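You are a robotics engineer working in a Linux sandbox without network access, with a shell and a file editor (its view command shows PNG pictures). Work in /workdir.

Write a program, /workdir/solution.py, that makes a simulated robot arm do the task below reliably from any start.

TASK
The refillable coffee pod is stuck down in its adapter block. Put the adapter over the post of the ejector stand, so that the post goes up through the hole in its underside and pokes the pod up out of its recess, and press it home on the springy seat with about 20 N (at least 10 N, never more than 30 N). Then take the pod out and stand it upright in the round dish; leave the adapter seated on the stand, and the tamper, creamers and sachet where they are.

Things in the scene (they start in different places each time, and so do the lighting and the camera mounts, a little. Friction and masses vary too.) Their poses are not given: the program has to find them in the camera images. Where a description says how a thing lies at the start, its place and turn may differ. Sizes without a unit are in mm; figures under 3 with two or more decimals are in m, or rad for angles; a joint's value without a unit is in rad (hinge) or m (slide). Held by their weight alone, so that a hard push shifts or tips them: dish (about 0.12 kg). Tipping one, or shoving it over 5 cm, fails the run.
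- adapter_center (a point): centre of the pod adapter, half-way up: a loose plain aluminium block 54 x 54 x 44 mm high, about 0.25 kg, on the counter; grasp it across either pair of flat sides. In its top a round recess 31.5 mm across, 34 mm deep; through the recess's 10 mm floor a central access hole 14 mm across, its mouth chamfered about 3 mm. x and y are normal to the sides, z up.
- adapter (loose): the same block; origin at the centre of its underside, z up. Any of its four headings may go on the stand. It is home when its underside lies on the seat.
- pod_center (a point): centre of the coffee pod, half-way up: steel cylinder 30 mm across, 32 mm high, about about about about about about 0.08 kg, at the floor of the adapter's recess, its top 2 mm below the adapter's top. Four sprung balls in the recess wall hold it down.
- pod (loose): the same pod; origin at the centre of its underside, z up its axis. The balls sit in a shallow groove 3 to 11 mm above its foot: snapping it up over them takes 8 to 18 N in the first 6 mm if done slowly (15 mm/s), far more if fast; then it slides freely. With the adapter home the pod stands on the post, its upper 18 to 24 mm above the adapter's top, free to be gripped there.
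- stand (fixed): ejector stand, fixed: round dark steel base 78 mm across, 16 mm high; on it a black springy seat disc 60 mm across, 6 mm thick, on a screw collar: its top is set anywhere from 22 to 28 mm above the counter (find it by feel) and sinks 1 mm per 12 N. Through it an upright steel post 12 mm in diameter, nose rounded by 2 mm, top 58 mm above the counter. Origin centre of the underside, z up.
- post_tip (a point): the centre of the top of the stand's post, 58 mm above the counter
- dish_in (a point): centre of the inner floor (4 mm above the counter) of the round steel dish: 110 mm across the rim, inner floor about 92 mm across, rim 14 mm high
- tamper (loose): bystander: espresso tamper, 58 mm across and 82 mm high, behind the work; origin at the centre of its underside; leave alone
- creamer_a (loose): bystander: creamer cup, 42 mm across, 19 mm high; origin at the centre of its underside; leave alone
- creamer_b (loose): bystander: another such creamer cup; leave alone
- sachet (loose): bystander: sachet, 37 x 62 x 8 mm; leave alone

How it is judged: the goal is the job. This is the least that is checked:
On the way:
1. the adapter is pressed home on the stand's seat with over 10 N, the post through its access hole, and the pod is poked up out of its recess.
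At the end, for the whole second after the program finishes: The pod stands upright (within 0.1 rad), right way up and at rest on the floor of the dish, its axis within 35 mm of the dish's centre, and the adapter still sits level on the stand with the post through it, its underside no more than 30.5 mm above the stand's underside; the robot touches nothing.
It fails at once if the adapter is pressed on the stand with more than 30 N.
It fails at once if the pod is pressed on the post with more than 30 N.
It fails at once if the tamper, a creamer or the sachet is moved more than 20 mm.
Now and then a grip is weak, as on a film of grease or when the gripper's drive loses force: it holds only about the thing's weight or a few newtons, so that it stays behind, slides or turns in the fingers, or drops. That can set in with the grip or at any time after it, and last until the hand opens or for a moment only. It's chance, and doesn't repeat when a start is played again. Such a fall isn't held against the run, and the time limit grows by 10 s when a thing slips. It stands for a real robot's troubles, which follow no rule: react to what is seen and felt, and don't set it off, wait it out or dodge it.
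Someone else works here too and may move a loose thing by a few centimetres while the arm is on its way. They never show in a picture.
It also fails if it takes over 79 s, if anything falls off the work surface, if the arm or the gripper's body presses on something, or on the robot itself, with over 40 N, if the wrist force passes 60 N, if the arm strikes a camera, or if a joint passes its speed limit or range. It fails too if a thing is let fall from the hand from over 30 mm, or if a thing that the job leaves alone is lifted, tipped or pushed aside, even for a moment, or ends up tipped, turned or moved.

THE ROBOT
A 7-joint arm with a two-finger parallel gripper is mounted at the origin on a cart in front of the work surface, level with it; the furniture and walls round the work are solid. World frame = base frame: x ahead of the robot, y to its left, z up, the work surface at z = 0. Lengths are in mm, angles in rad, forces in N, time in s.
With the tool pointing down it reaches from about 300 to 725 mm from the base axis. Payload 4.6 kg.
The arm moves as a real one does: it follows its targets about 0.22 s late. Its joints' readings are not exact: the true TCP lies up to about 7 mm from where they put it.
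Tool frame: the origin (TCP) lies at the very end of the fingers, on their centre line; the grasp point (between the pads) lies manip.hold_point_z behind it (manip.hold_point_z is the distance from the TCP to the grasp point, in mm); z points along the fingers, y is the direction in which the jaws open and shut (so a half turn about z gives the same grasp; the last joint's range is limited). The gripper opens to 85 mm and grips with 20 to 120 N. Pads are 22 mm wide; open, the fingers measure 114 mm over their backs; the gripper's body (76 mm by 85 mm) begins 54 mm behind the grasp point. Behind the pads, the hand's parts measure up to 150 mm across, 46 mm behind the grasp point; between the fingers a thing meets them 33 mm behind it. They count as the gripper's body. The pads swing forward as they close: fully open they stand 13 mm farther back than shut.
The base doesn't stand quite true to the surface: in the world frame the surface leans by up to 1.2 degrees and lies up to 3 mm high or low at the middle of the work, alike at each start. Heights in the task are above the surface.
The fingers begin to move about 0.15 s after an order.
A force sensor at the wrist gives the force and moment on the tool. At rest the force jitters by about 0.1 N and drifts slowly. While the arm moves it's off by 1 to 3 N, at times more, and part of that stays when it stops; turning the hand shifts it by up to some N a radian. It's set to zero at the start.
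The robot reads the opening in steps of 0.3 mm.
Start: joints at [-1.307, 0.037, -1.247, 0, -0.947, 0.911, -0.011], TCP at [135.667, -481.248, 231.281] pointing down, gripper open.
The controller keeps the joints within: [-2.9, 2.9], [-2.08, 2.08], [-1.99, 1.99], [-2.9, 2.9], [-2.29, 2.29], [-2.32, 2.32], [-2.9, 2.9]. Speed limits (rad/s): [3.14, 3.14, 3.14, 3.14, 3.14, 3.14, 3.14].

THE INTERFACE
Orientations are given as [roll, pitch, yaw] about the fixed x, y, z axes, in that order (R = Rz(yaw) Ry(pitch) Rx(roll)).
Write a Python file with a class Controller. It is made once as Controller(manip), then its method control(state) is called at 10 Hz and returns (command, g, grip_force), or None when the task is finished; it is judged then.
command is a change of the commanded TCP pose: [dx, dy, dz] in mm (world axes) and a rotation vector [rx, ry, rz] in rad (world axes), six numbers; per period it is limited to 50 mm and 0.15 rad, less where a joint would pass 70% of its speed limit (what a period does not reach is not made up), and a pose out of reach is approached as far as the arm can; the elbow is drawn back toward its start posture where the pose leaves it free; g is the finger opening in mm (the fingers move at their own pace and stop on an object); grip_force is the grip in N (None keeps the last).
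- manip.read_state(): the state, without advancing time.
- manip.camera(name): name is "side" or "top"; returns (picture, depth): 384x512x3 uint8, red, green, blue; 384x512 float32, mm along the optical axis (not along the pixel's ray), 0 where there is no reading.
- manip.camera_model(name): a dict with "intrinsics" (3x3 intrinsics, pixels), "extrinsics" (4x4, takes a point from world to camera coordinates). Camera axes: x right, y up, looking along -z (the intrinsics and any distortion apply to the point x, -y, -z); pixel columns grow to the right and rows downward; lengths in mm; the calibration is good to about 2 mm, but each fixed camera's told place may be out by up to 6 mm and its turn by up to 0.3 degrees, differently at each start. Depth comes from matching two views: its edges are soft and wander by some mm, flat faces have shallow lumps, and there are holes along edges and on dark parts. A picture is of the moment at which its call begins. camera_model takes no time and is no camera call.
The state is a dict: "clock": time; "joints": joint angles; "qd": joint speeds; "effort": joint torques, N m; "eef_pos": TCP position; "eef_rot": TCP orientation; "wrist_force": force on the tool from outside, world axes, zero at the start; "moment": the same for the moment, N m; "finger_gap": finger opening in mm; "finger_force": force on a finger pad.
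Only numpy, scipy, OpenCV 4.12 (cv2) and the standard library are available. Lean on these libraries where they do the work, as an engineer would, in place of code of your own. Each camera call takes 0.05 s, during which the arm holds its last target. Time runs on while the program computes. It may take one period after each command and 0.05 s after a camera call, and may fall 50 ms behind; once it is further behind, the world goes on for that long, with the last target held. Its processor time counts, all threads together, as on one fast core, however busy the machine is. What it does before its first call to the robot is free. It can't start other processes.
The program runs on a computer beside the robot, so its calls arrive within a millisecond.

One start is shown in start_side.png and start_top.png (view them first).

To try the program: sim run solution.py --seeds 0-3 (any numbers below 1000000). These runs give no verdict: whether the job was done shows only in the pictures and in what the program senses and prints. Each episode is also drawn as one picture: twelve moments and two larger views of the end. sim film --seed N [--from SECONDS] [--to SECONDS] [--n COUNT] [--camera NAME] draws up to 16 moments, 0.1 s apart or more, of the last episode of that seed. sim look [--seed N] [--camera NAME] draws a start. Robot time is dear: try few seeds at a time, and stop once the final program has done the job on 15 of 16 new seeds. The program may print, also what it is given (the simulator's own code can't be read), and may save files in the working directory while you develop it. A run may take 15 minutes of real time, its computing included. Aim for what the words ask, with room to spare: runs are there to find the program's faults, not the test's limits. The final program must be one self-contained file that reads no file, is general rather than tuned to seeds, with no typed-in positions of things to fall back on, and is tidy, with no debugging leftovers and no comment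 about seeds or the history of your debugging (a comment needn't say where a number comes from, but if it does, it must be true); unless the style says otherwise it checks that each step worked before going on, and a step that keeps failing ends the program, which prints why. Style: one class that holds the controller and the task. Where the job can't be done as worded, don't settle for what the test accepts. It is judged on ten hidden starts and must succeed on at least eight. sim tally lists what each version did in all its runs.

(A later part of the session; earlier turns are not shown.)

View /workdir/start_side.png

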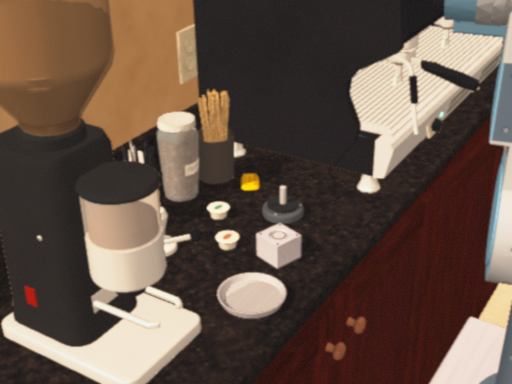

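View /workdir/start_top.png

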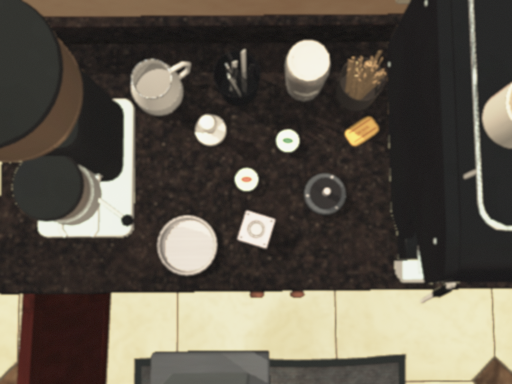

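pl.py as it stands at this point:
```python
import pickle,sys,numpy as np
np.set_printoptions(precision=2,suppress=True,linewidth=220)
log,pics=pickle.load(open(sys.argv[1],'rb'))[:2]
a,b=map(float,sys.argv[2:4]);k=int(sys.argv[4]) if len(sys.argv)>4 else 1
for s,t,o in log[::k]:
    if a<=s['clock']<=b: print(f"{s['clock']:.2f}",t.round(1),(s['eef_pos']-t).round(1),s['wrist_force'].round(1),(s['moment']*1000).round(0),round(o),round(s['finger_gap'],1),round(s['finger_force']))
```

```bash
cd /workdir; cat > tail.py <<'E'

import pickle
_C=Controller
class Controller(_C):
    def __init__(s,m):
        super().__init__(m);s._log=[];s._pics=[];s._id=int(abs(m.camera_model('top')['extrinsics'][2,3])*1000)
    def look(s,n):
        v=super().look(n);s._pics.append((s.state['clock'],n,{'projection':v['projection'],'grey':v['grey'].astype('u1'),'points':v['points'].astype('f2'),'valid':v['valid']}));return v
    def control(s,st):
        r=super().control(st);s._log.append((dict(st),s.target[:3].copy(),s.opening))
        if r is None:
            print('log',s._id);pickle.dump((s._log,s._pics,dict(post=s.post,dish=s.dish,adapter=s.adapter,counter=s.counter)),open(f'/workdir/d/r{s._id}.pkl','wb'))
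        return r
E
cat solution.py tail.py > dev.py; sim run dev.py --seeds 0-1
```

```text
seed 0: ran (36.78 s, 0.42 s of it while the program computed)
  peaks (forces smoothed over 0.04 s; joint_speed as a share of its limit): {'wrist_N': 26.61, 'joint_speed': 0.52}
  printed:
      0.0 s  adapter [549.16 -63.63   0.98] (0.56, 0.64)
      0.0 s  side adapter [-4.8  0.3  0. ] (0.56)
      0.0 s  dish [ 635.1 -134.     0. ] (0.69)
      0.0 s  side dish [-4.3 -0.3  0. ] (0.61)
      0.0 s  post [ 435.  -172.1] (0.76)
      4.2 s  the top camera is off by [-0.6  1.5] mm (0.57)
      4.2 s  lean 0.00, headings -2.17 and -2.20, risk 0.0
      7.3 s  side shift adapter [-1.6  0.1  0. ] (0.32)
      9.0 s  adapter top felt at 49.5 mm
     12.2 s  gripped 51.3 mm with 105 N
     22.8 s  pressed home with 19.8 N (peak 23.9 N), seat at 25.6 mm, [ 0.1 -0.5] mm from the seen post
     23.5 s  lean 0.00, headings -2.20 and -2.20, risk 0.0
     25.5 s  gripped 28.0 mm with 49 N
     26.2 s  side shift dish [-0.3  0.3  0. ] (0.71)
     29.0 s  side shift dish [-0.7  1.1  0. ] (0.59)
     31.9 s  pod set down 0.9 mm above the expected floor
     35.4 s  dish [ 635.7 -135.4    0. ] (0.68)
     35.4 s  side dish [-5.3  1.5  0. ] (0.71)
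     35.4 s  on post score 0.62
     35.4 s  done: the pod stands in the dish and the adapter sits on the stand
    log 1315238
seed 1: ran (36.23 s, 0.38 s of it while the program computed)
  peaks (forces smoothed over 0.04 s; joint_speed as a share of its limit): {'wrist_N': 29.74, 'joint_speed': 0.56}
  printed:
      0.0 s  adapter [ 5.8367e+02 -2.7806e+02  3.8000e-01] (0.67, 0.65)
      0.0 s  side adapter [  3.4 -11.4   0. ] (0.66)
      0.0 s  dish [ 497.9 -119.4    0. ] (0.74)
      0.0 s  side dish [  4.1 -12.    0. ] (0.75)
      0.0 s  post [ 468.4 -255.7] (0.76)
      4.2 s  the top camera is off by [-8.3  8.3] mm (0.69)
      4.2 s  lean 0.25, headings -1.19 and -1.20, risk 0.0
      6.9 s  side shift adapter [-0.4 -0.3  0. ] (0.43)
      8.4 s  adapter top felt at 50.1 mm
     11.8 s  gripped 51.5 mm with 106 N
     23.1 s  pressed home with 22.5 N (peak 32.0 N), seat at 23.8 mm, [-0.4  0.1] mm from the seen post
     23.8 s  lean 0.25, headings -1.20 and -1.20, risk 0.0
     25.8 s  gripped 28.0 mm with 49 N
     26.5 s  side shift dish [-0.  0.  0.] (0.75)
     28.9 s  side shift dish [-0.   0.3  0. ] (0.44)
     31.8 s  pod set down -0.2 mm above the expected floor
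     34.8 s  dish [ 506.2 -127.8    0. ] (0.75)
     34.8 s  side dish [-4.1 -3.7  0. ] (0.75)
     34.8 s  on post score 0.70
     34.8 s  done: the pod stands in the dish and the adapter sits on the stand
    log 1323648
seed 0 drawn, picture: /workdir/pics/film_31_0.png
seed 1 drawn, picture: /workdir/pics/film_31_1.png
2 run
```

View /workdir/pics/film_31_1.png

```bash
cd /workdir; python3 pl.py d/r1323648.pkl 7.5 33; python3 pl.py d/r1315238.pkl 15 23.5
```

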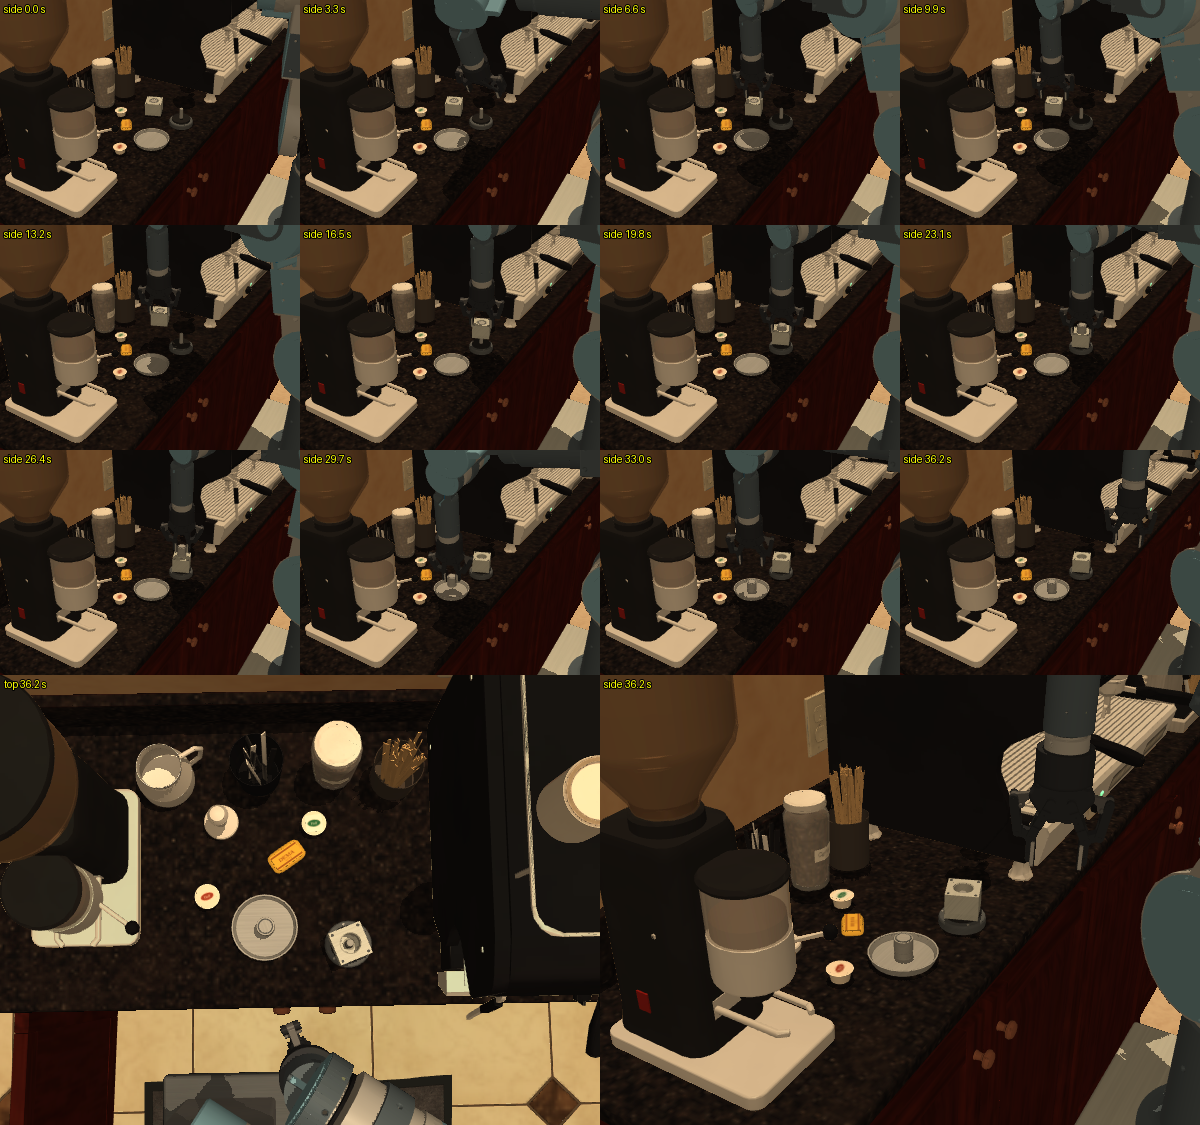

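```text
7.53 [ 592.5 -287.7   53.6] [ 0.  -0.2  3. ] [-0.   0.8  0.5] [148.  50.  -3.] 40 40.0 0
7.63 [ 592.5 -287.7   52.7] [-0.1 -0.2  2.9] [-0.   1.1  0.7] [155.  54.   4.] 40 40.0 0
7.73 [ 592.5 -287.7   51.8] [-0.2 -0.1  2.9] [0.  0.9 1.1] [148.  41.   2.] 40 40.0 0
7.83 [ 592.5 -287.7   50.9] [-0.4 -0.1  2.9] [-0.1  1.   1. ] [159.  48.   1.] 40 40.0 0
7.93 [ 592.5 -287.7   50. ] [-0.4 -0.1  2.9] [0.2 0.8 1. ] [146.  50.  -8.] 40 40.0 0
8.03 [ 592.5 -287.7   49.1] [-0.2 -0.1  2.9] [0.1 0.8 0.8] [146.  59.  -7.] 40 40.0 0
8.13 [ 592.5 -287.7   48.2] [-0.1 -0.2  2.9] [0.1 1.  0.8] [134.  56.  11.] 40 40.0 0
8.23 [ 592.5 -287.7   47.3] [-0.1 -0.2  3. ] [0.1 1.1 0.7] [141.  60.   7.] 40 40.0 0
8.33 [ 592.5 -287.7   50.5] [ 0.1 -0.3 -0.6] [-2.2  2.4 10.7] [ 53. 426. -62.] 40 40.0 5
8.43 [ 592.5 -287.7   51. ] [ 0.6 -0.6 -1.3] [-2.9  3.1 15.4] [ -67.  546. -105.] 40 40.0 7
8.53 [ 592.5 -287.7   52. ] [ 0.6 -0.6 -2.2] [-2.8  2.9 15.2] [-22. 498. -96.] 40 40.0 7
8.63 [ 592.5 -287.7   52.5] [ 0.7 -0.6 -2.6] [-2.1  2.1  9.5] [ 20. 416. -84.] 40 40.0 4
8.73 [ 592.5 -287.7   52.5] [ 0.5 -0.6 -2.3] [1.  0.9 1.8] [ 82. -76.  35.] 74 40.0 1
8.83 [ 592.5 -287.7   52.5] [-0.2 -0.4 -1.8] [-0.1  0.9  0.8] [156.  64.   8.] 74 40.0 0
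8.93 [ 592.5 -287.7   52.5] [-0.2 -0.5 -1. ] [-0.2  0.9  0.6] [145.  56.  -4.] 74 45.9 0
9.03 [ 592.5 -287.7   52.5] [-0.1 -0.5 -0.4] [0.3 0.6 0.6] [142.  43.  -4.] 74 60.6 0
9.13 [ 592.5 -287.8   52.5] [-0.1 -0.3 -0.1] [-0.   1.   0.7] [146.  62. -13.] 74 73.4 0
9.23 [ 592.6 -288.1   52.5] [-0.2  0.   0. ] [0.1 1.  0.7] [153.  44.  -6.] 74 74.0 0
9.33 [ 592.6 -288.2   52.5] [-0.2  0.2  0.1] [0.1 0.9 0.7] [148.  49.   0.] 74 74.0 0
9.43 [ 592.6 -288.2   52.5] [-0.   0.1  0.4] [0.2 1.  0.6] [153.  50.  15.] 74 74.0 0
9.53 [ 592.6 -288.2   52.5] [0.2 0.1 0.6] [-0.1  0.8  0.6] [157.  48.   1.] 74 74.0 0
9.63 [ 592.6 -288.2   50.9] [0.3 0.1 2.3] [0.3 1.  0.5] [156.  50.  -5.] 74 74.0 0
9.73 [ 592.6 -288.2   49.3] [0.2 0.1 3.7] [0.1 0.9 0.7] [156.  44.  -1.] 74 74.0 0
9.83 [ 592.6 -288.2   47.7] [0.  0.  4.8] [0.2 0.9 0.7] [143.  54.   1.] 74 74.0 0
9.93 [ 592.6 -288.2   46.1] [-0.  -0.   5.5] [0.3 1.1 0.7] [148.  52.   2.] 74 74.0 0
10.03 [ 592.6 -288.2   44.5] [-0.1  0.1  5.5] [0.2 0.8 0.6] [147.  46.   0.] 74 74.0 0
10.13 [ 592.6 -288.2   42.9] [-0.   0.1  5.3] [0.1 0.8 0.9] [144.  43.   4.] 74 74.0 0
10.23 [ 592.6 -288.2   41.3] [0.  0.2 5.2] [0.1 0.8 1.2] [158.  59.   1.] 74 74.0 0
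10.33 [ 592.6 -288.2   39.7] [0.  0.2 5.1] [0.3 0.8 0.7] [148.  56.   1.] 74 74.0 0
10.43 [ 592.6 -288.2   38.1] [0.  0.1 5.1] [0.2 0.9 1.2] [139.  61.  -3.] 74 74.0 0
10.53 [ 592.6 -288.2   36.5] [ 0.  -0.   5.2] [0.3 0.7 0.5] [158.  62.   9.] 74 74.0 0
10.63 [ 592.6 -288.2   34.9] [ 0.  -0.1  5.2] [0.2 0.9 0.5] [136.  61.  -1.] 74 74.0 0
10.73 [ 592.6 -288.2   33.3] [ 0.  -0.1  5.2] [0.  0.8 0.7] [152.  51.  -3.] 74 74.0 0
10.83 [ 592.6 -288.2   32.5] [ 0.  -0.1  4.4] [-0.1  1.   0.7] [143.  56.   0.] 74 74.0 0
10.93 [ 592.6 -288.2   32.5] [ 0.  -0.1  2.8] [0.  0.8 0.9] [154.  51.  -3.] 74 74.0 0
11.03 [ 592.6 -288.2   32.5] [-0.  -0.1  1.5] [0.1 0.9 0.9] [148.  56.   0.] 74 74.0 0
11.13 [ 592.6 -288.2   32.5] [-0.  -0.1  0.7] [0.1 1.  0.9] [151.  54.   8.] 74 74.0 0
11.23 [ 592.6 -288.2   32.5] [ 0.  -0.1  0.4] [0.1 0.8 0.9] [138.  62.   1.] 40 74.0 0
11.33 [ 592.6 -288.2   32.5] [ 0.  -0.1  0.3] [0.  0.9 0.7] [148.  54.  -0.] 40 74.0 0
11.43 [ 592.6 -288.2   32.5] [ 0.  -0.2  0.2] [-0.1  1.   0.6] [151.  58.   9.] 40 68.4 0
11.53 [ 592.6 -288.2   32.5] [ 0.2 -0.2  0.3] [5.5 2.7 9. ] [ 38. -69.  16.] 40 53.7 6
11.63 [ 592.6 -288.2   32.5] [ 0.8 -0.5  1. ] [0.  2.8 8.9] [108. 140.  -0.] 40 51.5 106
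11.73 [ 592.6 -288.2   32.5] [ 0.8 -0.5  1. ] [0.1 2.8 8.7] [133. 120.   4.] 40 51.5 106
11.83 [ 592.6 -288.2   34.8] [ 0.8 -0.5 -1.3] [0.  2.8 8.8] [131. 116.   1.] 40 51.5 106
11.93 [ 592.6 -288.2   41. ] [ 0.8 -0.5 -7.4] [0.1 2.8 8.9] [145. 127.   2.] 40 51.5 106
12.03 [ 592.6 -288.2   49.9] [  0.8  -0.5 -16.3] [0.7 1.7 2.3] [250.  57.   9.] 40 51.5 105
12.13 [ 592.6 -288.2   60.4] [ -0.7  -0.3 -25.5] [-0.3  1.  -4.2] [335. 165.  -5.] 40 51.5 105
12.23 [ 592.6 -288.2   71.6] [ -0.8  -0.4 -30.5] [-0.2  1.4 -3.3] [325. 132.  -5.] 40 51.5 105
12.33 [ 592.6 -288.2   82.1] [ -0.2  -0.4 -32.2] [ 0.6  0.3 -3.4] [311. 119.  -2.] 40 51.5 105
12.43 [ 592.6 -288.2   91. ] [ -0.   -0.4 -31. ] [ 0.2  0.3 -3. ] [306. 118. -11.] 40 51.5 105
12.53 [ 592.6 -288.2   97.2] [  0.1  -0.5 -26.7] [-0.2  0.6 -2.7] [328. 112.   0.] 40 51.5 105
12.63 [ 592.6 -288.2   99.5] [  0.1  -0.5 -19. ] [-0.   0.9 -2.3] [291. 119.   4.] 40 51.5 105
12.73 [ 588.7 -287.4   99.5] [  4.1  -1.3 -10.7] [-0.2  0.4 -2.1] [296. 109.  -2.] 40 51.5 105
12.83 [ 578.1 -285.4   99.6] [14.6 -3.3 -5.1] [ 0.4  0.8 -2.7] [301.  96.  -5.] 40 51.5 105
12.93 [ 562.7 -282.4   99.7] [28.7 -5.9 -1.7] [ 1.4  0.8 -2.5] [278.   9.  15.] 40 51.5 105
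13.03 [ 544.6 -278.9   99.9] [41.6 -7.9 -0.4] [ 0.7  0.9 -2.5] [308.  34.  16.] 40 51.5 105
13.13 [ 525.4 -275.2  100.1] [50.7 -9.5 -0.1] [ 0.9  1.5 -2.2] [307.  74.   7.] 40 51.5 105
13.23 [ 507.2 -271.6  100.2] [ 55.  -10.4   0.2] [ 1.7  0.8 -2.8] [307.  81.  16.] 40 51.5 105
13.33 [ 491.9 -268.7  100.3] [ 53.7 -10.2   0.5] [ 0.9  1.1 -3.1] [304. 100.   1.] 40 51.5 105
13.43 [ 481.3 -266.6  100.4] [46.6 -8.8  0.8] [-0.5  0.7 -3.2] [312. 122.   2.] 40 51.5 105
13.53 [ 477.3 -265.8  100.5] [33.5 -6.3  0.9] [-0.6  1.1 -3.2] [307. 155. -14.] 40 51.5 105
13.63 [ 477.3 -265.8  100.5] [19.1 -3.5  0.9] [-0.4  0.6 -3.3] [324. 177. -13.] 40 51.5 105
13.73 [ 477.3 -265.8  100.5] [ 9.1 -1.5  0.8] [-0.6  1.1 -3. ] [329. 188. -22.] 40 51.5 105
13.83 [ 477.3 -265.8  100.5] [ 4.  -0.6  0.6] [ 0.2  0.6 -3.4] [310. 153.   3.] 40 51.5 105
13.93 [ 477.3 -265.8  100.5] [ 1.8 -0.3  0.4] [-0.1  1.  -3. ] [329. 126. -16.] 40 51.5 105
14.03 [ 477.3 -265.8  100.5] [ 0.8 -0.2  0.3] [ 0.2  1.  -3.2] [317. 122. -12.] 40 51.5 105
14.13 [ 477.3 -265.8  100.5] [ 0.4 -0.2  0.2] [-0.   1.  -3.1] [319. 131.  -2.] 40 51.5 105
14.23 [ 477.3 -265.8  100.5] [ 0.1 -0.1  0.1] [ 0.2  0.8 -2.9] [317. 111. -10.] 40 51.5 105
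14.33 [ 477.3 -265.8  100.5] [-0.  -0.1  0.1] [ 0.2  0.6 -3. ] [317. 114.  -5.] 40 51.5 105
14.43 [ 477.3 -265.8  100.5] [-0.2 -0.1  0.1] [ 0.1  0.9 -3.3] [306. 117.   8.] 40 51.5 105
14.53 [ 477.3 -265.8   99.8] [ 0.1 -0.2  0.8] [ 0.1  0.8 -3.1] [307. 110.  11.] 40 51.5 105
14.63 [ 477.3 -265.8   99.1] [ 0.1 -0.2  1.5] [ 0.3  0.5 -3. ] [328. 116.  -1.] 40 51.5 105
14.73 [ 477.3 -265.8   98.4] [ 0.1 -0.1  2. ] [-0.1  1.1 -3. ] [320. 108.  -5.] 40 51.5 105
14.83 [ 477.3 -265.8   97.7] [-0.  -0.1  2.3] [ 0.1  0.9 -2.9] [295. 116.   6.] 40 51.5 105
14.93 [ 477.3 -265.8   97. ] [-0.1 -0.   2.5] [-0.1  1.  -2.9] [310. 120.  -5.] 40 51.5 105
15.03 [ 477.3 -265.8   96.3] [-0.2  0.   2.6] [ 0.   0.7 -2.8] [317. 115.  17.] 40 51.5 105
15.13 [ 477.3 -265.8   95.6] [-0.1  0.   2.6] [ 0.1  0.7 -2.8] [306. 125.  -4.] 40 51.5 105
15.23 [ 477.3 -265.8   94.9] [-0.   0.   2.5] [-0.2  0.9 -2.9] [303. 114.  19.] 40 51.5 105
15.33 [ 477.3 -265.8   94.2] [-0.   0.   2.4] [ 0.   0.7 -3.2] [313. 126.  -2.] 40 51.5 105
15.43 [ 477.3 -265.8   93.5] [0.  0.  2.4] [ 0.   0.7 -2.6] [311. 113.   9.] 40 51.5 105
15.53 [ 477.3 -265.8   92.8] [0.1 0.1 2.3] [ 0.   0.9 -3.1] [314. 110.  -3.] 40 51.5 105
15.63 [ 477.3 -265.8   92.1] [0.1 0.1 2.3] [-0.   0.7 -3.2] [305. 120.   2.] 40 51.5 105
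15.73 [ 477.3 -265.8   91.4] [0.1 0.1 2.3] [ 0.1  1.1 -3.2] [298. 107.  -3.] 40 51.5 105
15.83 [ 477.3 -265.8   90.7] [0.1 0.  2.3] [ 0.   0.8 -2.9] [311. 108.   1.] 40 51.5 105
15.93 [ 477.3 -265.8   90. ] [ 0.  -0.1  2.3] [-0.1  0.9 -2.9] [313. 111.  -6.] 40 51.5 105
16.03 [ 477.3 -265.8   89.3] [ 0.  -0.1  2.4] [-0.4  0.7 -3.1] [306. 110.   7.] 40 51.5 105
16.13 [ 477.3 -265.8   88.6] [ 0.  -0.1  2.4] [-0.3  0.8 -3. ] [310. 113.  -4.] 40 51.5 105
16.23 [ 477.3 -265.8   87.9] [ 0.  -0.1  2.4] [-0.1  0.9 -2.9] [310. 117.   5.] 40 51.5 105
16.33 [ 477.3 -265.8   87.2] [ 0.  -0.1  2.4] [ 0.1  0.9 -2.8] [317. 121.  -4.] 40 51.5 105
16.43 [ 477.3 -265.8   86.5] [ 0.  -0.1  2.4] [ 0.   0.8 -2.8] [314. 117.  -7.] 40 51.5 105
16.53 [ 477.3 -265.8   85.8] [ 0.  -0.1  2.4] [-0.1  1.  -3.1] [308. 106.  -6.] 40 51.5 105
16.63 [ 477.3 -265.8   85.1] [ 0.  -0.1  2.4] [ 0.1  0.9 -3. ] [300. 108.  -4.] 40 51.5 105
16.73 [ 477.3 -265.8   84.4] [ 0.  -0.1  2.4] [ 0.1  0.9 -2.7] [300. 117.   2.] 40 51.5 105
16.83 [ 477.3 -265.8   83.7] [ 0.  -0.1  2.4] [ 0.   0.8 -3.3] [307. 114.   2.] 40 51.5 105
16.93 [ 477.3 -265.8   83. ] [ 0.  -0.1  2.4] [ 0.2  0.8 -2.9] [308. 109.   4.] 40 51.5 105
17.03 [ 477.3 -265.8   82.3] [ 0.  -0.1  2.4] [ 0.2  0.7 -2.8] [302. 111. -17.] 40 51.5 105
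17.13 [ 477.3 -265.8   81.5] [ 0.  -0.1  2.5] [-0.2  0.9 -2.8] [316. 117.  -1.] 40 51.5 105
17.23 [ 477.3 -265.8   80.7] [ 0.  -0.1  2.6] [ 0.1  0.8 -2.8] [325. 118.  -2.] 40 51.5 105
17.33 [ 477.3 -265.8   79.9] [ 0.  -0.1  2.6] [-0.2  0.8 -3.2] [319. 109.  -3.] 40 51.5 105
17.43 [ 477.3 -265.8   79.2] [ 0.  -0.2  2.5] [-0.8  0.6  0.9] [ 73. 219. -36.] 40 51.5 105
17.53 [ 477.3 -265.8   78.7] [ 0.3 -0.4  2.6] [-1.4  1.3  3.9] [111. 355. -74.] 40 51.5 105
17.63 [ 477.2 -265.8   78.2] [ 0.4 -0.4  2.4] [-2.1  1.6  7.1] [ 36. 414. -80.] 40 51.5 106
17.73 [ 477.1 -265.7   77.9] [ 0.6 -0.5  2.3] [-2.7  2.7 10.2] [128. 514. -96.] 40 51.5 106
17.83 [ 477.  -265.6   77.5] [ 0.7 -0.6  2.2] [-2.7  2.8  9.9] [107. 497. -98.] 40 51.5 106
17.93 [ 477.  -265.6   77. ] [ 0.6 -0.5  2.1] [-0.1  1.3  2.4] [74. 87. -4.] 40 51.5 105
18.03 [ 477.  -265.6   76.4] [ 0.5 -0.4  2. ] [0.3 0.3 2.9] [-53. -16.  -3.] 40 51.5 105
18.13 [ 477.  -265.6   75.8] [ 0.3 -0.3  2. ] [0.5 0.6 2.2] [ 14. -59.  14.] 40 51.5 105
18.23 [ 477.  -265.6   75.2] [ 0.1 -0.3  2. ] [0.5 0.2 2.4] [-43. -70.  22.] 40 51.5 105
18.33 [ 477.  -265.6   74.6] [ 0.  -0.2  2. ] [ 0.7 -0.   1. ] [-19.  -9.  -4.] 40 51.5 105
18.43 [ 477.  -265.6   73.8] [-0.4 -0.   1.9] [-0.2  0.8 -2.1] [263. 117.   3.] 40 51.5 106
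18.53 [ 477.  -265.6   73. ] [-0.5  0.1  1.9] [-0.   0.9 -2.6] [329. 121.   0.] 40 51.5 106
18.63 [ 477.  -265.6   72.2] [-0.3 -0.   2.3] [ 0.2  1.  -3. ] [309. 103.  -4.] 40 51.5 106
18.73 [ 477.  -265.6   71.4] [-0.1 -0.1  2.5] [ 0.1  0.4 -2.1] [264. 114.  -7.] 40 51.5 106
18.83 [ 477.  -265.6   70.6] [ 0.  -0.2  2.7] [-0.2  1.  -1.7] [280.  90.   3.] 40 51.5 106
18.93 [ 477.  -265.6   69.8] [ 0.  -0.2  2.7] [ 0.   0.7 -1.6] [265. 100.   9.] 40 51.5 106
19.03 [ 477.  -265.6   69. ] [-0.  -0.2  2.7] [-0.1  0.6 -1.5] [266.  94. -14.] 40 51.5 106
19.13 [ 477.  -265.6   68.2] [ 0.  -0.2  2.7] [ 0.2  0.6 -1.9] [269. 105.  -4.] 40 51.5 106
19.23 [ 477.  -265.6   67.4] [ 0.  -0.2  2.7] [ 0.3  0.6 -2. ] [267.  85.   6.] 40 51.5 106
19.33 [ 477.  -265.6   66.6] [ 0.  -0.2  2.7] [-0.   0.7 -1.7] [271.  96.  -6.] 40 51.5 106
19.43 [ 477.  -265.6   65.8] [ 0.  -0.2  2.7] [ 0.1  0.8 -1.8] [268.  91.  11.] 40 51.5 106
19.53 [ 477.  -265.6   65. ] [ 0.  -0.1  2.7] [ 0.3  0.6 -1.8] [261.  87.  -0.] 40 51.5 106
19.63 [ 477.  -265.6   64.2] [ 0.  -0.2  2.7] [-0.1  0.7 -1.9] [267. 105.   1.] 40 51.5 106
19.73 [ 477.  -265.6   63.4] [ 0.  -0.1  2.7] [-0.1  0.7 -1.9] [271. 106.  -0.] 40 51.5 106
19.83 [ 477.  -265.6   62.8] [ 0.  -0.1  2.5] [ 0.2  0.8 -2.1] [261.  96.  -4.] 40 51.5 106
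19.93 [ 477.  -265.6   62.2] [ 0.  -0.1  2.3] [-0.1  0.7 -1.8] [262.  96.  -6.] 40 51.5 106
20.03 [ 477.  -265.6   61.6] [ 0.  -0.1  2.1] [-0.1  0.8 -1.8] [264.  87.  -1.] 40 51.5 106
20.13 [ 477.  -265.6   61. ] [ 0.  -0.1  2.1] [-0.2  0.8 -1.7] [269.  94.  -3.] 40 51.5 106
20.23 [ 477.  -265.6   60.4] [ 0.  -0.1  2.1] [ 0.1  1.2 -2. ] [264. 101. -12.] 40 51.5 106
20.33 [ 477.  -265.6   59.8] [ 0.  -0.1  2.1] [ 0.   0.8 -2. ] [276.  97.  -7.] 40 51.5 106
20.43 [ 477.  -265.6   59.2] [ 0.  -0.1  2.1] [ 0.1  1.  -2.1] [255. 101.  11.] 40 51.5 106
20.53 [ 477.  -265.6   58.6] [ 0.  -0.1  2.1] [ 0.   0.8 -1.8] [265.  91.   4.] 40 51.5 106
20.63 [ 477.  -265.6   58. ] [ 0.  -0.1  2. ] [ 0.1  0.7 -1.8] [259.  89.  15.] 40 51.5 106
20.73 [ 477.  -265.6   57.4] [ 0.  -0.1  2.1] [ 0.1  0.7 -1.6] [251.  97.  -1.] 40 51.5 106
20.83 [ 477.  -265.6   56.8] [ 0.  -0.1  2.1] [-0.   0.4 -1.7] [271. 101.  -8.] 40 51.5 106
20.93 [ 477.  -265.6   56.2] [ 0.  -0.1  2. ] [ 0.1  0.6 -1.9] [272.  96.  -1.] 40 51.5 106
21.03 [ 477.  -265.6   55.6] [ 0.  -0.1  2.1] [-0.1  0.9 -1.9] [255. 103. -16.] 40 51.5 106
21.13 [ 477.  -265.6   55. ] [ 0.  -0.1  2. ] [ 0.   0.9 -1.8] [260.  93.  -5.] 40 51.5 106
21.23 [ 477.  -265.6   54.4] [ 0.  -0.1  2. ] [-0.3  1.1 -0.6] [244. 140. -12.] 40 51.5 106
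21.33 [ 476.9 -265.6   54. ] [ 0.1 -0.2  2. ] [-1.6  2.2  4.2] [255. 392. -60.] 40 51.5 107
21.43 [ 476.8 -265.5   53.8] [ 0.3 -0.4  1.9] [-3.3  3.1  8.7] [ 240.  635. -109.] 40 51.5 107
21.53 [ 476.5 -265.2   53.7] [ 0.6 -0.6  1.7] [-5.2  5.5 15.4] [ 411.  909. -155.] 40 51.5 108
21.63 [ 476.2 -264.9   53.9] [ 0.9 -0.9  1.4] [-7.   8.3 24.4] [ 568. 1205. -193.] 40 51.5 109
21.73 [ 475.9 -264.6   54.3] [ 1.2 -1.2  1. ] [-8.   9.2 28.9] [ 522. 1336. -195.] 40 51.5 110
21.83 [ 475.7 -264.3   54.5] [ 1.4 -1.5  0.8] [-6.3  8.6 26.1] [ 528. 1055. -119.] 40 51.5 110
21.93 [ 475.5 -264.1   54.6] [ 1.6 -1.8  0.7] [-3.5  6.1 19.7] [294. 614. -34.] 40 51.5 109
22.03 [ 475.5 -264.    54.5] [ 1.5 -1.8  0.9] [-1.2  3.3 13.7] [ 23. 202.   6.] 40 51.5 108
22.13 [ 475.5 -264.    54.3] [ 1.5 -1.7  1.1] [ 0.1  1.5 11.1] [-205.  -31.   19.] 40 51.5 108
22.23 [ 475.5 -264.    54.1] [ 1.4 -1.7  1.4] [ 0.6  0.3 10.3] [-338. -110.   33.] 40 51.5 108
22.33 [ 475.5 -264.    53.9] [ 1.4 -1.6  1.6] [ 0.8 -0.1 10.7] [-441. -204.   34.] 40 51.5 108
22.43 [ 475.5 -264.    53.7] [ 1.4 -1.6  1.7] [ 0.9 -0.3 12.1] [-516. -206.   46.] 40 51.5 108
22.53 [ 475.5 -264.    53.7] [ 1.4 -1.7  1.8] [ 0.6  0.2 14.3] [-545. -151.   33.] 40 51.5 108
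22.63 [ 475.5 -264.    53.6] [ 1.5 -1.7  1.8] [ 0.3  0.4 16.2] [-569.  -98.   22.] 40 51.5 108
22.73 [ 475.5 -264.    53.6] [ 1.5 -1.7  1.8] [ 0.   0.6 17.5] [-571.  -47.   11.] 40 51.5 108
22.83 [ 475.5 -264.    53.7] [ 1.5 -1.7  1.7] [ 0.   1.  18.7] [-564.   -9.    7.] 40 51.5 109
22.93 [ 475.5 -264.    53.7] [ 1.5 -1.7  1.7] [ 0.1  1.1 19.1] [-572.    6.   11.] 40 51.5 109
23.03 [ 475.5 -264.    53.8] [ 1.5 -1.7  1.6] [-0.   1.  19.1] [-583.  -12.    8.] 40 51.5 109
23.13 [ 475.5 -264.    54.7] [ 1.5 -1.7  0.7] [ 0.   1.1 19.4] [-587.  -12.   16.] 40 51.5 109
23.23 [ 475.5 -264.    56.3] [ 1.5 -1.7 -1. ] [-0.   1.  17.9] [-516.   10.   17.] 40 51.5 109
23.33 [ 475.5 -264.    57.2] [ 1.5 -1.7 -1.8] [-0.8  1.3 12.2] [-235.  129.  -18.] 40 51.5 108
23.43 [ 475.5 -264.    57.2] [ 1.4 -1.7 -1.5] [0.9 1.3 8.1] [ -60. -199.   69.] 74 51.5 107
23.53 [ 475.5 -264.    57.2] [ 1.3 -1.6 -1.1] [ 3.1 -0.   3.2] [ -73. -559.  108.] 74 51.5 107
23.63 [ 475.5 -264.    57.2] [-0.2 -1.1 -1.1] [-0.1  0.6  0.6] [166.  47.   7.] 74 57.4 0
23.73 [ 475.5 -264.    57.2] [-0.6 -0.7 -0.8] [0.  0.8 0.5] [168.  52.   2.] 74 71.6 0
23.83 [ 475.8 -264.3   63. ] [-0.5 -0.2 -6. ] [0.3 0.5 0.7] [160.  60.   1.] 74 74.0 0
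23.93 [ 476.4 -264.7   73.6] [ -1.    0.4 -16.4] [0.1 0.7 0.3] [159.  44.  -1.] 74 74.0 0
< truncated lines 166-178 >
...65.    79.3] [-0.  -0.1  0.2] [0.1 0.9 0.4] [153.  63.  10.] 16 56.1 0
25.33 [ 476.7 -265.    79.3] [-0.  -0.1  0.2] [0.3 0.9 0.6] [153.  49.   6.] 16 56.1 0
25.43 [ 476.7 -265.    79.3] [-0.  -0.1  0.2] [0.3 0.9 0.6] [153.  59.   8.] 16 50.2 0
25.53 [ 476.7 -265.    79.3] [-0.  -0.1  0.2] [0.4 0.9 0.4] [158.  55.  -2.] 16 35.2 0
25.63 [ 476.7 -265.    79.3] [ 0.2 -0.2  0.5] [-0.4  1.2  1. ] [215. 176. -10.] 16 28.0 49
25.73 [ 476.7 -265.    79.3] [ 0.1 -0.2  0.5] [-0.   1.1  1.4] [167.  96.  -9.] 16 28.0 49
25.83 [ 476.7 -265.    80.6] [ 0.1 -0.2 -0.8] [-0.2  0.9  1.5] [176. 104. -11.] 16 28.0 49
25.93 [ 476.7 -265.    84.1] [ 0.2 -0.2 -4.3] [-0.2  1.3  1.6] [170. 103.  -7.] 16 28.0 49
26.03 [ 476.7 -265.    88.8] [-0.  -0.2 -8.8] [ 0.   0.8 -0.5] [201.  64.   4.] 16 28.0 49
26.13 [ 476.7 -265.    93.9] [ -0.1  -0.1 -12.4] [-0.1  0.7 -1. ] [223.  68.  -2.] 16 28.0 49
26.23 [ 476.7 -265.    98.5] [ -0.1  -0.1 -13.9] [ 0.5  0.5 -0.8] [210.  76. -11.] 16 28.0 49
26.33 [ 476.7 -265.   102. ] [ -0.   -0.2 -13. ] [ 0.4  1.  -0.6] [199.  57.   4.] 16 28.0 49
26.43 [ 476.7 -265.   103.3] [ 0.  -0.2 -9.8] [ 0.   0.5 -0.9] [201.  85.  13.] 16 28.0 49
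26.53 [ 477.3 -262.3  103.3] [-0.5 -2.9 -5.6] [-0.4  0.5 -0.7] [196.  59.   6.] 16 28.0 49
26.68 [ 478.9 -254.9  103.3] [ -2.2 -10.4  -1.6] [ 0.1  0.9 -0.1] [218.  68.   3.] 16 28.0 49
26.78 [ 481.4 -243.7  103.3] [ -4.5 -20.5  -0.6] [-0.1  0.5 -0.4] [168.  74. -11.] 16 28.0 49
26.88 [ 484.4 -229.7  103.3] [ -6.3 -30.5   0.1] [-0.4  0.7 -0.3] [172.  82.   1.] 16 28.0 49
26.98 [ 487.9 -213.8  103.3] [ -7.9 -39.4   0.7] [0.  0.7 0. ] [179.  74.  -1.] 16 28.0 49
27.08 [ 491.6 -197.   103.3] [ -9.5 -45.9   0.6] [-0.3  0.3 -0.4] [184.  78.   1.] 16 28.0 49
27.18 [ 495.3 -180.1  103.3] [-10.3 -49.5   0.4] [-0.5  0.5 -0.4] [183.  99.  -8.] 16 28.0 49
27.28 [ 498.8 -164.2  103.2] [-10.5 -50.3   0.4] [-0.6  0.5 -0.3] [200.  81.   2.] 16 28.0 49
27.38 [ 501.9 -150.2  103.2] [-10.  -48.3   0.4] [0.  1.1 0.3] [194.  71. -10.] 16 28.0 49
27.48 [ 504.4 -139.   103.2] [ -9.  -43.3   0.3] [-0.1  1.  -0.4] [212.  75.  -2.] 16 28.0 49
27.58 [ 506.  -131.6  103.2] [ -7.7 -35.3   0. ] [-0.1  1.4 -0.4] [226.  79.  -6.] 16 28.0 49
27.68 [ 506.6 -128.9  103.2] [ -5.4 -24.4   0. ] [0.2 0.8 0.3] [221.  66.  10.] 16 28.0 49
27.78 [ 506.6 -128.9   99.2] [ -3.  -13.6   4.1] [-0.3  1.2 -0.2] [233.  61.  15.] 16 28.0 49
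27.88 [ 506.6 -128.9   89.2] [-1.4 -6.5 14. ] [ 0.2  1.  -0.1] [244.  68.   5.] 16 28.0 49
27.98 [ 506.6 -128.9   76.2] [-0.8 -2.9 25.9] [0.4 0.8 0.2] [194.  41.   3.] 16 28.0 49
28.08 [ 506.6 -128.9   63.2] [-0.4 -1.4 34.1] [0.4 1.  0.4] [200.  59.  -6.] 16 28.0 49
28.18 [ 506.6 -128.9   53.2] [-0.  -0.8 35.1] [-0.3  1.   0.2] [205.  65.  -2.] 16 28.0 49
28.28 [ 506.6 -128.9   49.2] [-0.  -0.5 27.6] [ 0.2  0.2 -0.2] [194.  65.  -7.] 16 28.0 49
28.38 [ 506.6 -128.9   49.2] [-0.1 -0.4 16.4] [ 0.1  0.2 -0.7] [218.  69.   7.] 16 28.0 49
28.48 [ 506.6 -128.9   49.2] [-0.2 -0.3  7.9] [ 0.3  0.8 -0.6] [210.  84.   3.] 16 28.0 49
28.58 [ 506.6 -128.9   49.2] [-0.2 -0.2  3.5] [ 0.3  0.5 -0.6] [208.  74.  12.] 16 28.0 49
28.68 [ 506.6 -128.9   49.2] [-0.  -0.2  1.6] [ 0.   1.2 -0.5] [203.  82.  -9.] 16 28.0 49
28.78 [ 506.6 -128.9   49.2] [ 0.1 -0.2  0.9] [ 0.3  0.9 -0.4] [205.  82.  13.] 16 28.0 49
28.88 [ 506.6 -128.9   48.2] [ 0.1 -0.2  1.6] [ 0.1  0.7 -0.2] [197.  77.   3.] 16 28.0 49
29.03 [ 506.6 -128.9   46.3] [ 0.1 -0.1  3.3] [0.2 0.9 0.1] [208.  65.  -1.] 16 28.0 49
29.13 [ 506.6 -128.9   45.2] [ 0.1 -0.1  3.9] [ 0.1  0.8 -0.2] [207.  68.  -5.] 16 28.0 49
29.23 [ 506.6 -128.9   45.2] [ 0.1 -0.1  2.8] [ 0.   0.7 -0.4] [201.  67.   1.] 16 28.0 49
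29.33 [ 506.6 -128.9   45.2] [ 0.  -0.1  1.5] [-0.   0.5 -0.4] [210.  66.   0.] 16 28.0 49
29.43 [ 506.6 -128.9   44.2] [-0.  -0.1  1.7] [ 0.2  1.  -0.4] [197.  72.  -1.] 16 28.0 49
29.53 [ 506.6 -128.9   43.2] [ 0.  -0.1  2.4] [ 0.4  0.8 -0.2] [196.  69.   7.] 16 28.0 49
29.63 [ 506.6 -128.9   42.2] [ 0.  -0.1  2.9] [ 0.4  0.7 -0.2] [198.  66.  -8.] 16 28.0 49
29.73 [ 506.6 -128.9   41.2] [ 0.  -0.1  3.1] [ 0.1  1.1 -0.3] [188.  68.  -2.] 16 28.0 49
29.83 [ 506.6 -128.9   40.2] [ 0.  -0.1  3.2] [-0.   0.9 -0.2] [197.  74.   6.] 16 28.0 49
29.93 [ 506.6 -128.9   39.2] [ 0.  -0.1  3.3] [ 0.1  0.7 -0.4] [185.  66.  12.] 16 28.0 49
30.03 [ 506.6 -128.9   38.2] [ 0.  -0.1  3.3] [ 0.1  0.9 -0.4] [205.  71.  -8.] 16 28.0 49
30.13 [ 506.6 -128.9   37.2] [ 0.  -0.1  3.3] [ 0.1  0.9 -0.5] [210.  74.  -4.] 16 28.0 49
30.23 [ 506.6 -128.9   36.2] [ 0.  -0.1  3.3] [-0.   1.  -0.2] [202.  80.   2.] 16 28.0 49
30.33 [ 506.6 -128.9   35.2] [ 0.  -0.1  3.3] [-0.   0.8 -0.2] [201.  64.  -1.] 16 28.0 49
30.43 [ 506.6 -128.9   34.2] [ 0.  -0.1  3.3] [ 0.4  0.7 -0.3] [201.  80.   1.] 16 28.0 49
30.53 [ 506.6 -128.9   33.2] [ 0.  -0.1  3.3] [ 0.1  0.9 -0.4] [198.  65.   4.] 16 28.0 49
30.63 [ 506.6 -128.9   32.2] [ 0.  -0.1  3.3] [ 0.5  0.6 -0.1] [202.  69.  -8.] 16 28.0 49
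30.73 [ 506.6 -128.9   31.2] [ 0.  -0.1  3.3] [-0.1  1.  -0.3] [196.  67.  -0.] 16 28.0 49
30.83 [ 506.6 -128.9   30.2] [ 0.  -0.1  3.3] [ 0.1  0.6 -0.2] [197.  76.  -2.] 16 28.0 49
30.93 [ 506.6 -128.9   29.2] [ 0.  -0.   3.3] [ 0.3  0.7 -0.3] [211.  61.   5.] 16 28.0 49
31.03 [ 506.6 -128.9   28.2] [ 0.  -0.1  3.3] [ 0.1  0.8 -0.3] [200.  70.  -1.] 16 28.0 49
31.13 [ 506.6 -128.9   27.2] [ 0.  -0.   3.3] [ 0.2  0.9 -0.3] [196.  64. -13.] 16 28.0 49
31.23 [ 506.6 -128.9   26.2] [ 0.  -0.   3.3] [-0.1  0.9 -0.3] [191.  65.   0.] 16 28.0 49
31.33 [ 506.6 -128.9   25.2] [ 0.  -0.   3.3] [ 0.   0.9 -0.5] [196.  78.  19.] 16 28.0 49
31.43 [ 506.6 -128.9   24.2] [ 0.  -0.   3.3] [0.1 0.7 0.1] [198.  73.   9.] 16 28.0 49
31.53 [ 506.6 -128.9   23.2] [ 0.  -0.   3.3] [ 0.1  1.  -0.3] [201.  64.  -1.] 16 28.0 49
31.63 [ 506.6 -128.9   22.2] [ 0.  -0.   3.3] [ 0.2  1.  -0.2] [197.  58.   8.] 16 28.0 49
31.73 [ 506.6 -128.9   25.4] [ 0.1 -0.1 -0.7] [-3.2  1.4 12.7] [-257.  379. -105.] 16 28.0 50
31.83 [ 506.6 -128.9   25.4] [ 0.8 -0.4 -0.8] [-2.7  2.2 15.9] [-315.  390.  -99.] 56 28.0 51
31.93 [ 506.6 -128.9   25.4] [ 0.9 -0.4 -0.8] [-2.2  2.  14.1] [-214.  325.  -88.] 56 28.0 51
32.03 [ 506.6 -128.9   25.4] [ 0.8 -0.4 -0.7] [-0.5  0.9  0.7] [169.  75.  13.] 56 33.9 0
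32.13 [ 506.6 -128.9   25.4] [ 0.5 -0.4 -0.6] [0.  0.8 0.9] [164.  48.  -5.] 56 48.6 0
32.23 [ 506.6 -128.9   30.2] [ 0.  -0.5 -5.3] [-0.1  0.7  1.1] [149.  53.  -3.] 56 56.1 0
32.33 [ 506.6 -128.9   42.7] [ -0.2  -0.4 -17.6] [0.1 0.8 0.6] [161.  55.  -1.] 56 56.1 0
32.43 [ 506.6 -128.9   59.7] [ -0.3  -0.3 -32.7] [-0.2  1.3 -0.2] [162.  47.  -3.] 56 56.1 0
32.53 [ 506.6 -128.9   78.3] [ -0.3  -0.3 -44.9] [-0.   0.7 -0.3] [179.  56.  -3.] 56 56.1 0
32.63 [ 506.6 -128.9   95.4] [ -0.   -0.4 -50.4] [-0.1  0.9 -0.2] [171.  51.   8.] 56 56.1 0
32.73 [ 506.6 -128.9  107.9] [  0.3  -0.5 -47.6] [0.1 0.4 0.7] [164.  55.  13.] 56 56.1 0
32.83 [ 506.6 -128.9  112.7] [  0.5  -0.6 -35.8] [-0.1  0.5  1.2] [150.  59.  10.] 56 56.1 0
32.93 [ 503.1 -129.9  114. ] [  4.    0.4 -22. ] [-0.1  1.1  1.9] [141.  42.   2.] 56 56.1 0
15.07 [ 435.6 -173.6   99.1] [-0.  -0.   0.8] [ 3.2 -2.3 -4.3] [ -86. -129.   20.] 40 51.3 105
15.18 [ 435.6 -173.6   98.4] [-0.1 -0.   1.5] [ 3.3 -2.2 -4.2] [ -76. -129.    8.] 40 51.3 105
15.28 [ 435.6 -173.6   97.7] [-0.2 -0.   2. ] [ 3.3 -2.3 -4.4] [ -78. -117.   15.] 40 51.3 105
15.38 [ 435.6 -173.6   97. ] [-0.2 -0.   2.3] [ 3.4 -2.3 -4.4] [ -82. -128.   23.] 40 51.3 105
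15.47 [ 435.6 -173.6   96.3] [-0.3  0.   2.5] [ 3.2 -2.3 -4.5] [-71. -97.  21.] 40 51.3 105
15.57 [ 435.6 -173.6   95.6] [-0.1 -0.1  2.7] [ 3.1 -2.6 -4. ] [ -93. -126.   22.] 40 51.3 105
15.68 [ 435.6 -173.6   94.9] [-0.  -0.1  2.6] [ 3.6 -2.4 -4.2] [ -78. -125.   16.] 40 51.3 105
15.78 [ 435.6 -173.6   94.2] [-0.  -0.1  2.5] [ 3.3 -2.2 -4.5] [ -75. -132.    6.] 40 51.3 105
15.88 [ 435.6 -173.6   93.5] [-0.  -0.1  2.4] [ 3.2 -2.3 -4.1] [ -80. -120.   18.] 40 51.3 105
15.97 [ 435.6 -173.6   92.8] [-0.  -0.1  2.4] [ 3.  -2.  -4.3] [ -68. -122.   14.] 40 51.3 105
16.07 [ 435.6 -173.6   92.1] [ 0.  -0.1  2.4] [ 3.2 -2.3 -4.1] [ -77. -133.   13.] 40 51.3 105
16.18 [ 435.6 -173.6   91.4] [ 0.  -0.1  2.4] [ 3.1 -2.3 -4.1] [ -72. -131.    2.] 40 51.3 105
16.27 [ 435.6 -173.6   90.7] [ 0.  -0.1  2.4] [ 3.2 -2.4 -4.2] [ -75. -114.   24.] 40 51.3 105
16.38 [ 435.6 -173.6   90. ] [ 0.  -0.1  2.4] [ 2.9 -2.6 -4.4] [ -67. -116.    8.] 40 51.3 105
16.48 [ 435.6 -173.6   89.3] [ 0.1 -0.2  2.4] [ 3.3 -2.8 -4.1] [-231. -155.   17.] 40 51.3 105
16.57 [ 435.6 -173.6   88.6] [ 0.1 -0.2  2.4] [ 3.4 -3.3 -4.1] [-302. -199.   10.] 40 51.3 105
16.68 [ 435.6 -173.6   87.9] [ 0.1 -0.2  2.4] [ 3.6 -3.5 -3.8] [-374. -209.   18.] 40 51.3 105
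16.77 [ 435.6 -173.7   87.2] [ 0.1 -0.2  2.4] [ 3.6 -3.8 -3.8] [-435. -241.   19.] 40 51.3 105
16.88 [ 435.6 -173.7   86.5] [ 0.1 -0.1  2.4] [ 4.  -4.  -3.9] [-481. -289.   21.] 40 51.3 105
16.98 [ 435.6 -173.8   85.8] [ 0.1 -0.   2.4] [ 3.8 -4.4 -3.8] [-539. -294.   13.] 40 51.3 105
17.07 [ 435.6 -173.8   85.1] [ 0.1 -0.   2.4] [ 4.  -4.2 -3.8] [-515. -313.    1.] 40 51.3 105
17.18 [ 435.7 -173.9   84.4] [0.  0.  2.4] [ 4.  -4.1 -3.7] [-494. -314.   16.] 40 51.3 105
17.27 [ 435.7 -173.9   83.7] [-0.   0.   2.4] [ 4.  -4.  -3.9] [-465. -300.   13.] 40 51.3 105
17.38 [ 435.7 -174.    83. ] [-0.1  0.1  2.3] [ 3.9 -4.  -4. ] [-427. -274.   11.] 40 51.3 105
17.48 [ 435.7 -174.    82.3] [-0.1  0.   2.3] [ 3.8 -3.3 -4.2] [-372. -255.   17.] 40 51.3 105
17.57 [ 435.7 -174.    81.6] [-0.1  0.   2.3] [ 3.3 -3.3 -4.2] [-312. -207.    8.] 40 51.3 105
17.68 [ 435.7 -174.    80.8] [-0.1 -0.   2.4] [ 3.3 -3.1 -4.3] [-255. -189.    3.] 40 51.3 105
17.77 [ 435.7 -174.    80. ] [-0.1 -0.   2.5] [ 3.4 -2.7 -4.2] [-195. -158.    3.] 40 51.3 105
17.88 [ 435.7 -174.    79.4] [-0.  -0.1  2.5] [ 2.4 -2.1  1.4] [-37.  41.  12.] 40 51.3 105
17.98 [ 435.7 -174.    78.9] [ 0.1 -0.1  2.4] [ 2.3 -1.6  3.6] [29. 43. 23.] 40 51.3 105
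18.07 [ 435.7 -174.    78.5] [ 0.3 -0.2  2.2] [ 2.4 -1.6  7.1] [ 49. 104.   2.] 40 51.3 106
18.18 [ 435.7 -174.    78.2] [ 0.4 -0.3  2.2] [ 2.4 -1.8  8.5] [ 22. 114.  27.] 40 51.3 106
18.27 [ 435.7 -174.    77.7] [ 0.5 -0.3  2.1] [ 2.9 -2.4  4.1] [-73. -55.  -1.] 40 51.3 106
18.38 [ 435.7 -174.    77.1] [ 0.3 -0.2  1.9] [ 3.7 -2.1  2. ] [ -67. -227.   17.] 40 51.3 105
18.48 [ 435.7 -174.    76.5] [ 0.1 -0.1  1.9] [ 3.6 -2.7  1. ] [-140. -163.   18.] 40 51.3 105
18.57 [ 435.7 -174.    75.9] [ 0.  -0.1  1.9] [ 3.2 -2.2  0.9] [ -53. -122.   10.] 40 51.3 105
18.68 [ 435.7 -174.    75.3] [-0.  -0.1  1.9] [ 3.4 -2.3  0.1] [ -91. -131.   10.] 40 51.3 105
18.77 [ 435.7 -174.    74.7] [-0.1 -0.1  2. ] [ 3.2 -2.4  0.1] [ -82. -138.    7.] 40 51.3 105
18.88 [ 435.7 -174.    73.9] [-0.2 -0.1  2. ] [ 3.4 -3.  -3.3] [-257. -199.    4.] 40 51.3 106
18.98 [ 435.7 -174.    73.1] [-0.1 -0.1  2.2] [ 3.3 -3.2 -4.2] [-242. -203.   10.] 40 51.3 106
19.07 [ 435.7 -174.    72.3] [-0.1 -0.1  2.4] [ 3.4 -3.2 -4.2] [-195. -178.   -1.] 40 51.3 106
19.18 [ 435.7 -174.    71.5] [-0.1 -0.1  2.5] [ 3.3 -2.3 -3.4] [-121. -132.   19.] 40 51.3 106
19.27 [ 435.7 -174.    70.7] [-0.1 -0.1  2.6] [ 3.  -2.3 -3.3] [ -85. -135.   11.] 40 51.3 106
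19.38 [ 435.7 -174.    69.9] [-0.  -0.1  2.6] [ 2.9 -2.3 -3.6] [ -82. -111.    1.] 40 51.3 106
19.48 [ 435.7 -174.    69.1] [-0.  -0.1  2.7] [ 3.  -2.4 -3.6] [ -79. -120.   11.] 40 51.3 106
19.57 [ 435.7 -174.    68.3] [-0.  -0.1  2.7] [ 3.4 -2.2 -3.3] [ -84. -120.    9.] 40 51.3 106
19.68 [ 435.7 -174.    67.5] [-0.  -0.1  2.7] [ 3.2 -2.3 -3.5] [ -79. -118.   21.] 40 51.3 106
19.77 [ 435.7 -174.    66.7] [ 0.  -0.1  2.7] [ 3.1 -2.3 -3.2] [ -63. -126.   -4.] 40 51.3 106
19.88 [ 435.7 -174.    65.9] [ 0.  -0.1  2.7] [ 2.9 -2.5 -3.3] [ -81. -129.   22.] 40 51.3 106
19.98 [ 435.7 -174.    65.1] [ 0.  -0.1  2.7] [ 3.2 -2.5 -3.3] [ -88. -123.   15.] 40 51.3 106
20.07 [ 435.7 -174.    64.3] [ 0.  -0.1  2.7] [ 3.3 -2.2 -3.3] [ -82. -126.   19.] 40 51.3 106
20.18 [ 435.7 -174.    63.5] [ 0.  -0.1  2.7] [ 3.4 -2.4 -3. ] [ -79. -125.    2.] 40 51.3 106
20.27 [ 435.7 -174.    62.7] [ 0.  -0.2  2.7] [ 3.2 -2.5 -3.3] [ -84. -116.    6.] 40 51.3 106
20.38 [ 435.7 -174.    62.1] [ 0.  -0.1  2.5] [ 3.3 -2.4 -3.3] [ -76. -110.   16.] 40 51.3 106
20.48 [ 435.7 -174.    61.5] [ 0.  -0.1  2.3] [ 3.2 -2.3 -3.2] [ -71. -126.   -1.] 40 51.3 106
20.57 [ 435.7 -174.    60.9] [ 0.  -0.1  2.1] [ 3.5 -2.4 -3.3] [ -76. -116.    6.] 40 51.3 106
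20.68 [ 435.7 -174.    60.3] [ 0.  -0.1  2.1] [ 3.4 -2.3 -3.5] [ -84. -129.    3.] 40 51.3 106
20.77 [ 435.7 -174.    59.7] [ 0.  -0.1  2.1] [ 3.  -2.4 -3.3] [ -96. -106.    9.] 40 51.3 106
20.88 [ 435.7 -174.    59.1] [ 0.  -0.1  2.1] [ 3.3 -2.5 -3.2] [ -75. -130.   24.] 40 51.3 106
20.98 [ 435.7 -174.    58.5] [ 0.  -0.1  2. ] [ 3.3 -2.4 -3.5] [ -71. -122.   10.] 40 51.3 106
21.07 [ 435.7 -174.    57.9] [ 0.  -0.1  2. ] [ 3.4 -2.3 -3.4] [ -66. -131.   15.] 40 51.3 106
21.18 [ 435.7 -174.    57.3] [ 0.  -0.1  2. ] [ 3.  -2.4 -3.2] [ -84. -123.   35.] 40 51.3 106
21.27 [ 435.7 -174.    56.7] [ 0.  -0.2  2. ] [ 3.3 -2.1 -3.1] [ -93. -129.   21.] 40 51.3 106
21.38 [ 435.7 -174.    56.2] [ 0.  -0.2  2. ] [ 2.9 -1.2 -0.1] [116. -47.  15.] 40 51.3 106
21.48 [ 435.6 -173.9   55.9] [ 0.1 -0.3  1.9] [ 1.9 -0.4  4.3] [292. 187.   9.] 40 51.3 106
21.57 [ 435.5 -173.8   55.6] [ 0.2 -0.4  1.8] [1.1 0.4 8.7] [425. 415.  11.] 40 51.3 107
21.68 [ 435.4 -173.7   55.5] [ 0.3 -0.5  1.6] [ 0.3  0.6 11.7] [547. 571.   1.] 40 51.3 107
21.77 [ 435.3 -173.6   55.5] [ 0.5 -0.7  1.4] [ 0.1  0.9 14.4] [610. 662.   8.] 40 51.3 108
21.88 [ 435.1 -173.4   55.5] [ 0.6 -0.8  1.2] [ 0.1  0.7 16.5] [608. 646.  -2.] 40 51.3 108
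21.98 [ 435.  -173.3   55.6] [ 0.7 -0.9  0.9] [ 0.5  0.8 19.2] [589. 566.  -2.] 40 51.3 108
22.07 [ 434.9 -173.1   55.7] [ 0.9 -1.1  0.8] [ 0.6  0.7 19.5] [557. 515.  12.] 40 51.3 108
22.18 [ 434.8 -173.1   55.8] [ 1.  -1.1  0.7] [ 0.7 -0.1 19.2] [379. 498.  11.] 40 51.3 108
22.27 [ 434.7 -173.    55.8] [ 1.  -1.1  0.7] [ 0.9 -1.  18.3] [200. 445.   7.] 40 51.3 108
22.38 [ 434.6 -173.    55.9] [ 1.1 -1.1  0.8] [ 1.4 -1.5 17.5] [ 69. 391.   1.] 40 51.3 108
22.48 [ 434.6 -173.    55.9] [ 1.1 -1.1  0.8] [ 1.8 -1.9 16.7] [  9. 326.  21.] 40 51.3 108
22.57 [ 434.6 -173.    55.9] [ 1.1 -1.1  0.8] [ 1.7 -1.7 16.2] [-12. 249.   5.] 40 51.3 108
22.68 [ 434.6 -173.    55.9] [ 1.1 -1.1  0.9] [ 2.1 -2.5 15.8] [-48. 201.   7.] 40 51.3 108
22.77 [ 434.6 -173.    56.5] [ 1.1 -1.1  0.3] [ 2.3 -2.3 15.3] [-76. 156.   8.] 40 51.3 108
22.88 [ 434.6 -173.    57.8] [ 1.1 -1.1 -1. ] [ 2.2 -2.1 15.3] [-81. 155.  18.] 40 51.3 108
22.98 [ 434.6 -173.    58.4] [ 1.2 -1.1 -1.5] [ 1.1 -1.3 14.2] [ 90. 442.  15.] 40 51.3 108
23.07 [ 434.6 -173.    58.4] [ 1.1 -1.1 -1.3] [ 1.7 -2.1 12. ] [ 12. 323.   5.] 74 51.3 108
23.18 [ 434.6 -173.    58.4] [ 1.1 -1.1 -1. ] [ 3.2 -3.   8.4] [-257. -112.   21.] 74 51.3 107
23.27 [ 434.6 -173.    58.4] [ 0.9 -1.  -0.9] [ 3.6 -2.4  0.4] [-100. -153.    8.] 74 57.1 0
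23.38 [ 434.6 -173.    58.4] [-0.1 -0.5 -0.9] [ 3.2 -2.  -0.2] [ -66. -110.    7.] 74 71.3 0
23.48 [ 434.8 -173.3   63.5] [-0.4 -0.1 -5.6] [ 3.3 -2.5 -0.1] [ -74. -130.    8.] 74 74.0 0
```

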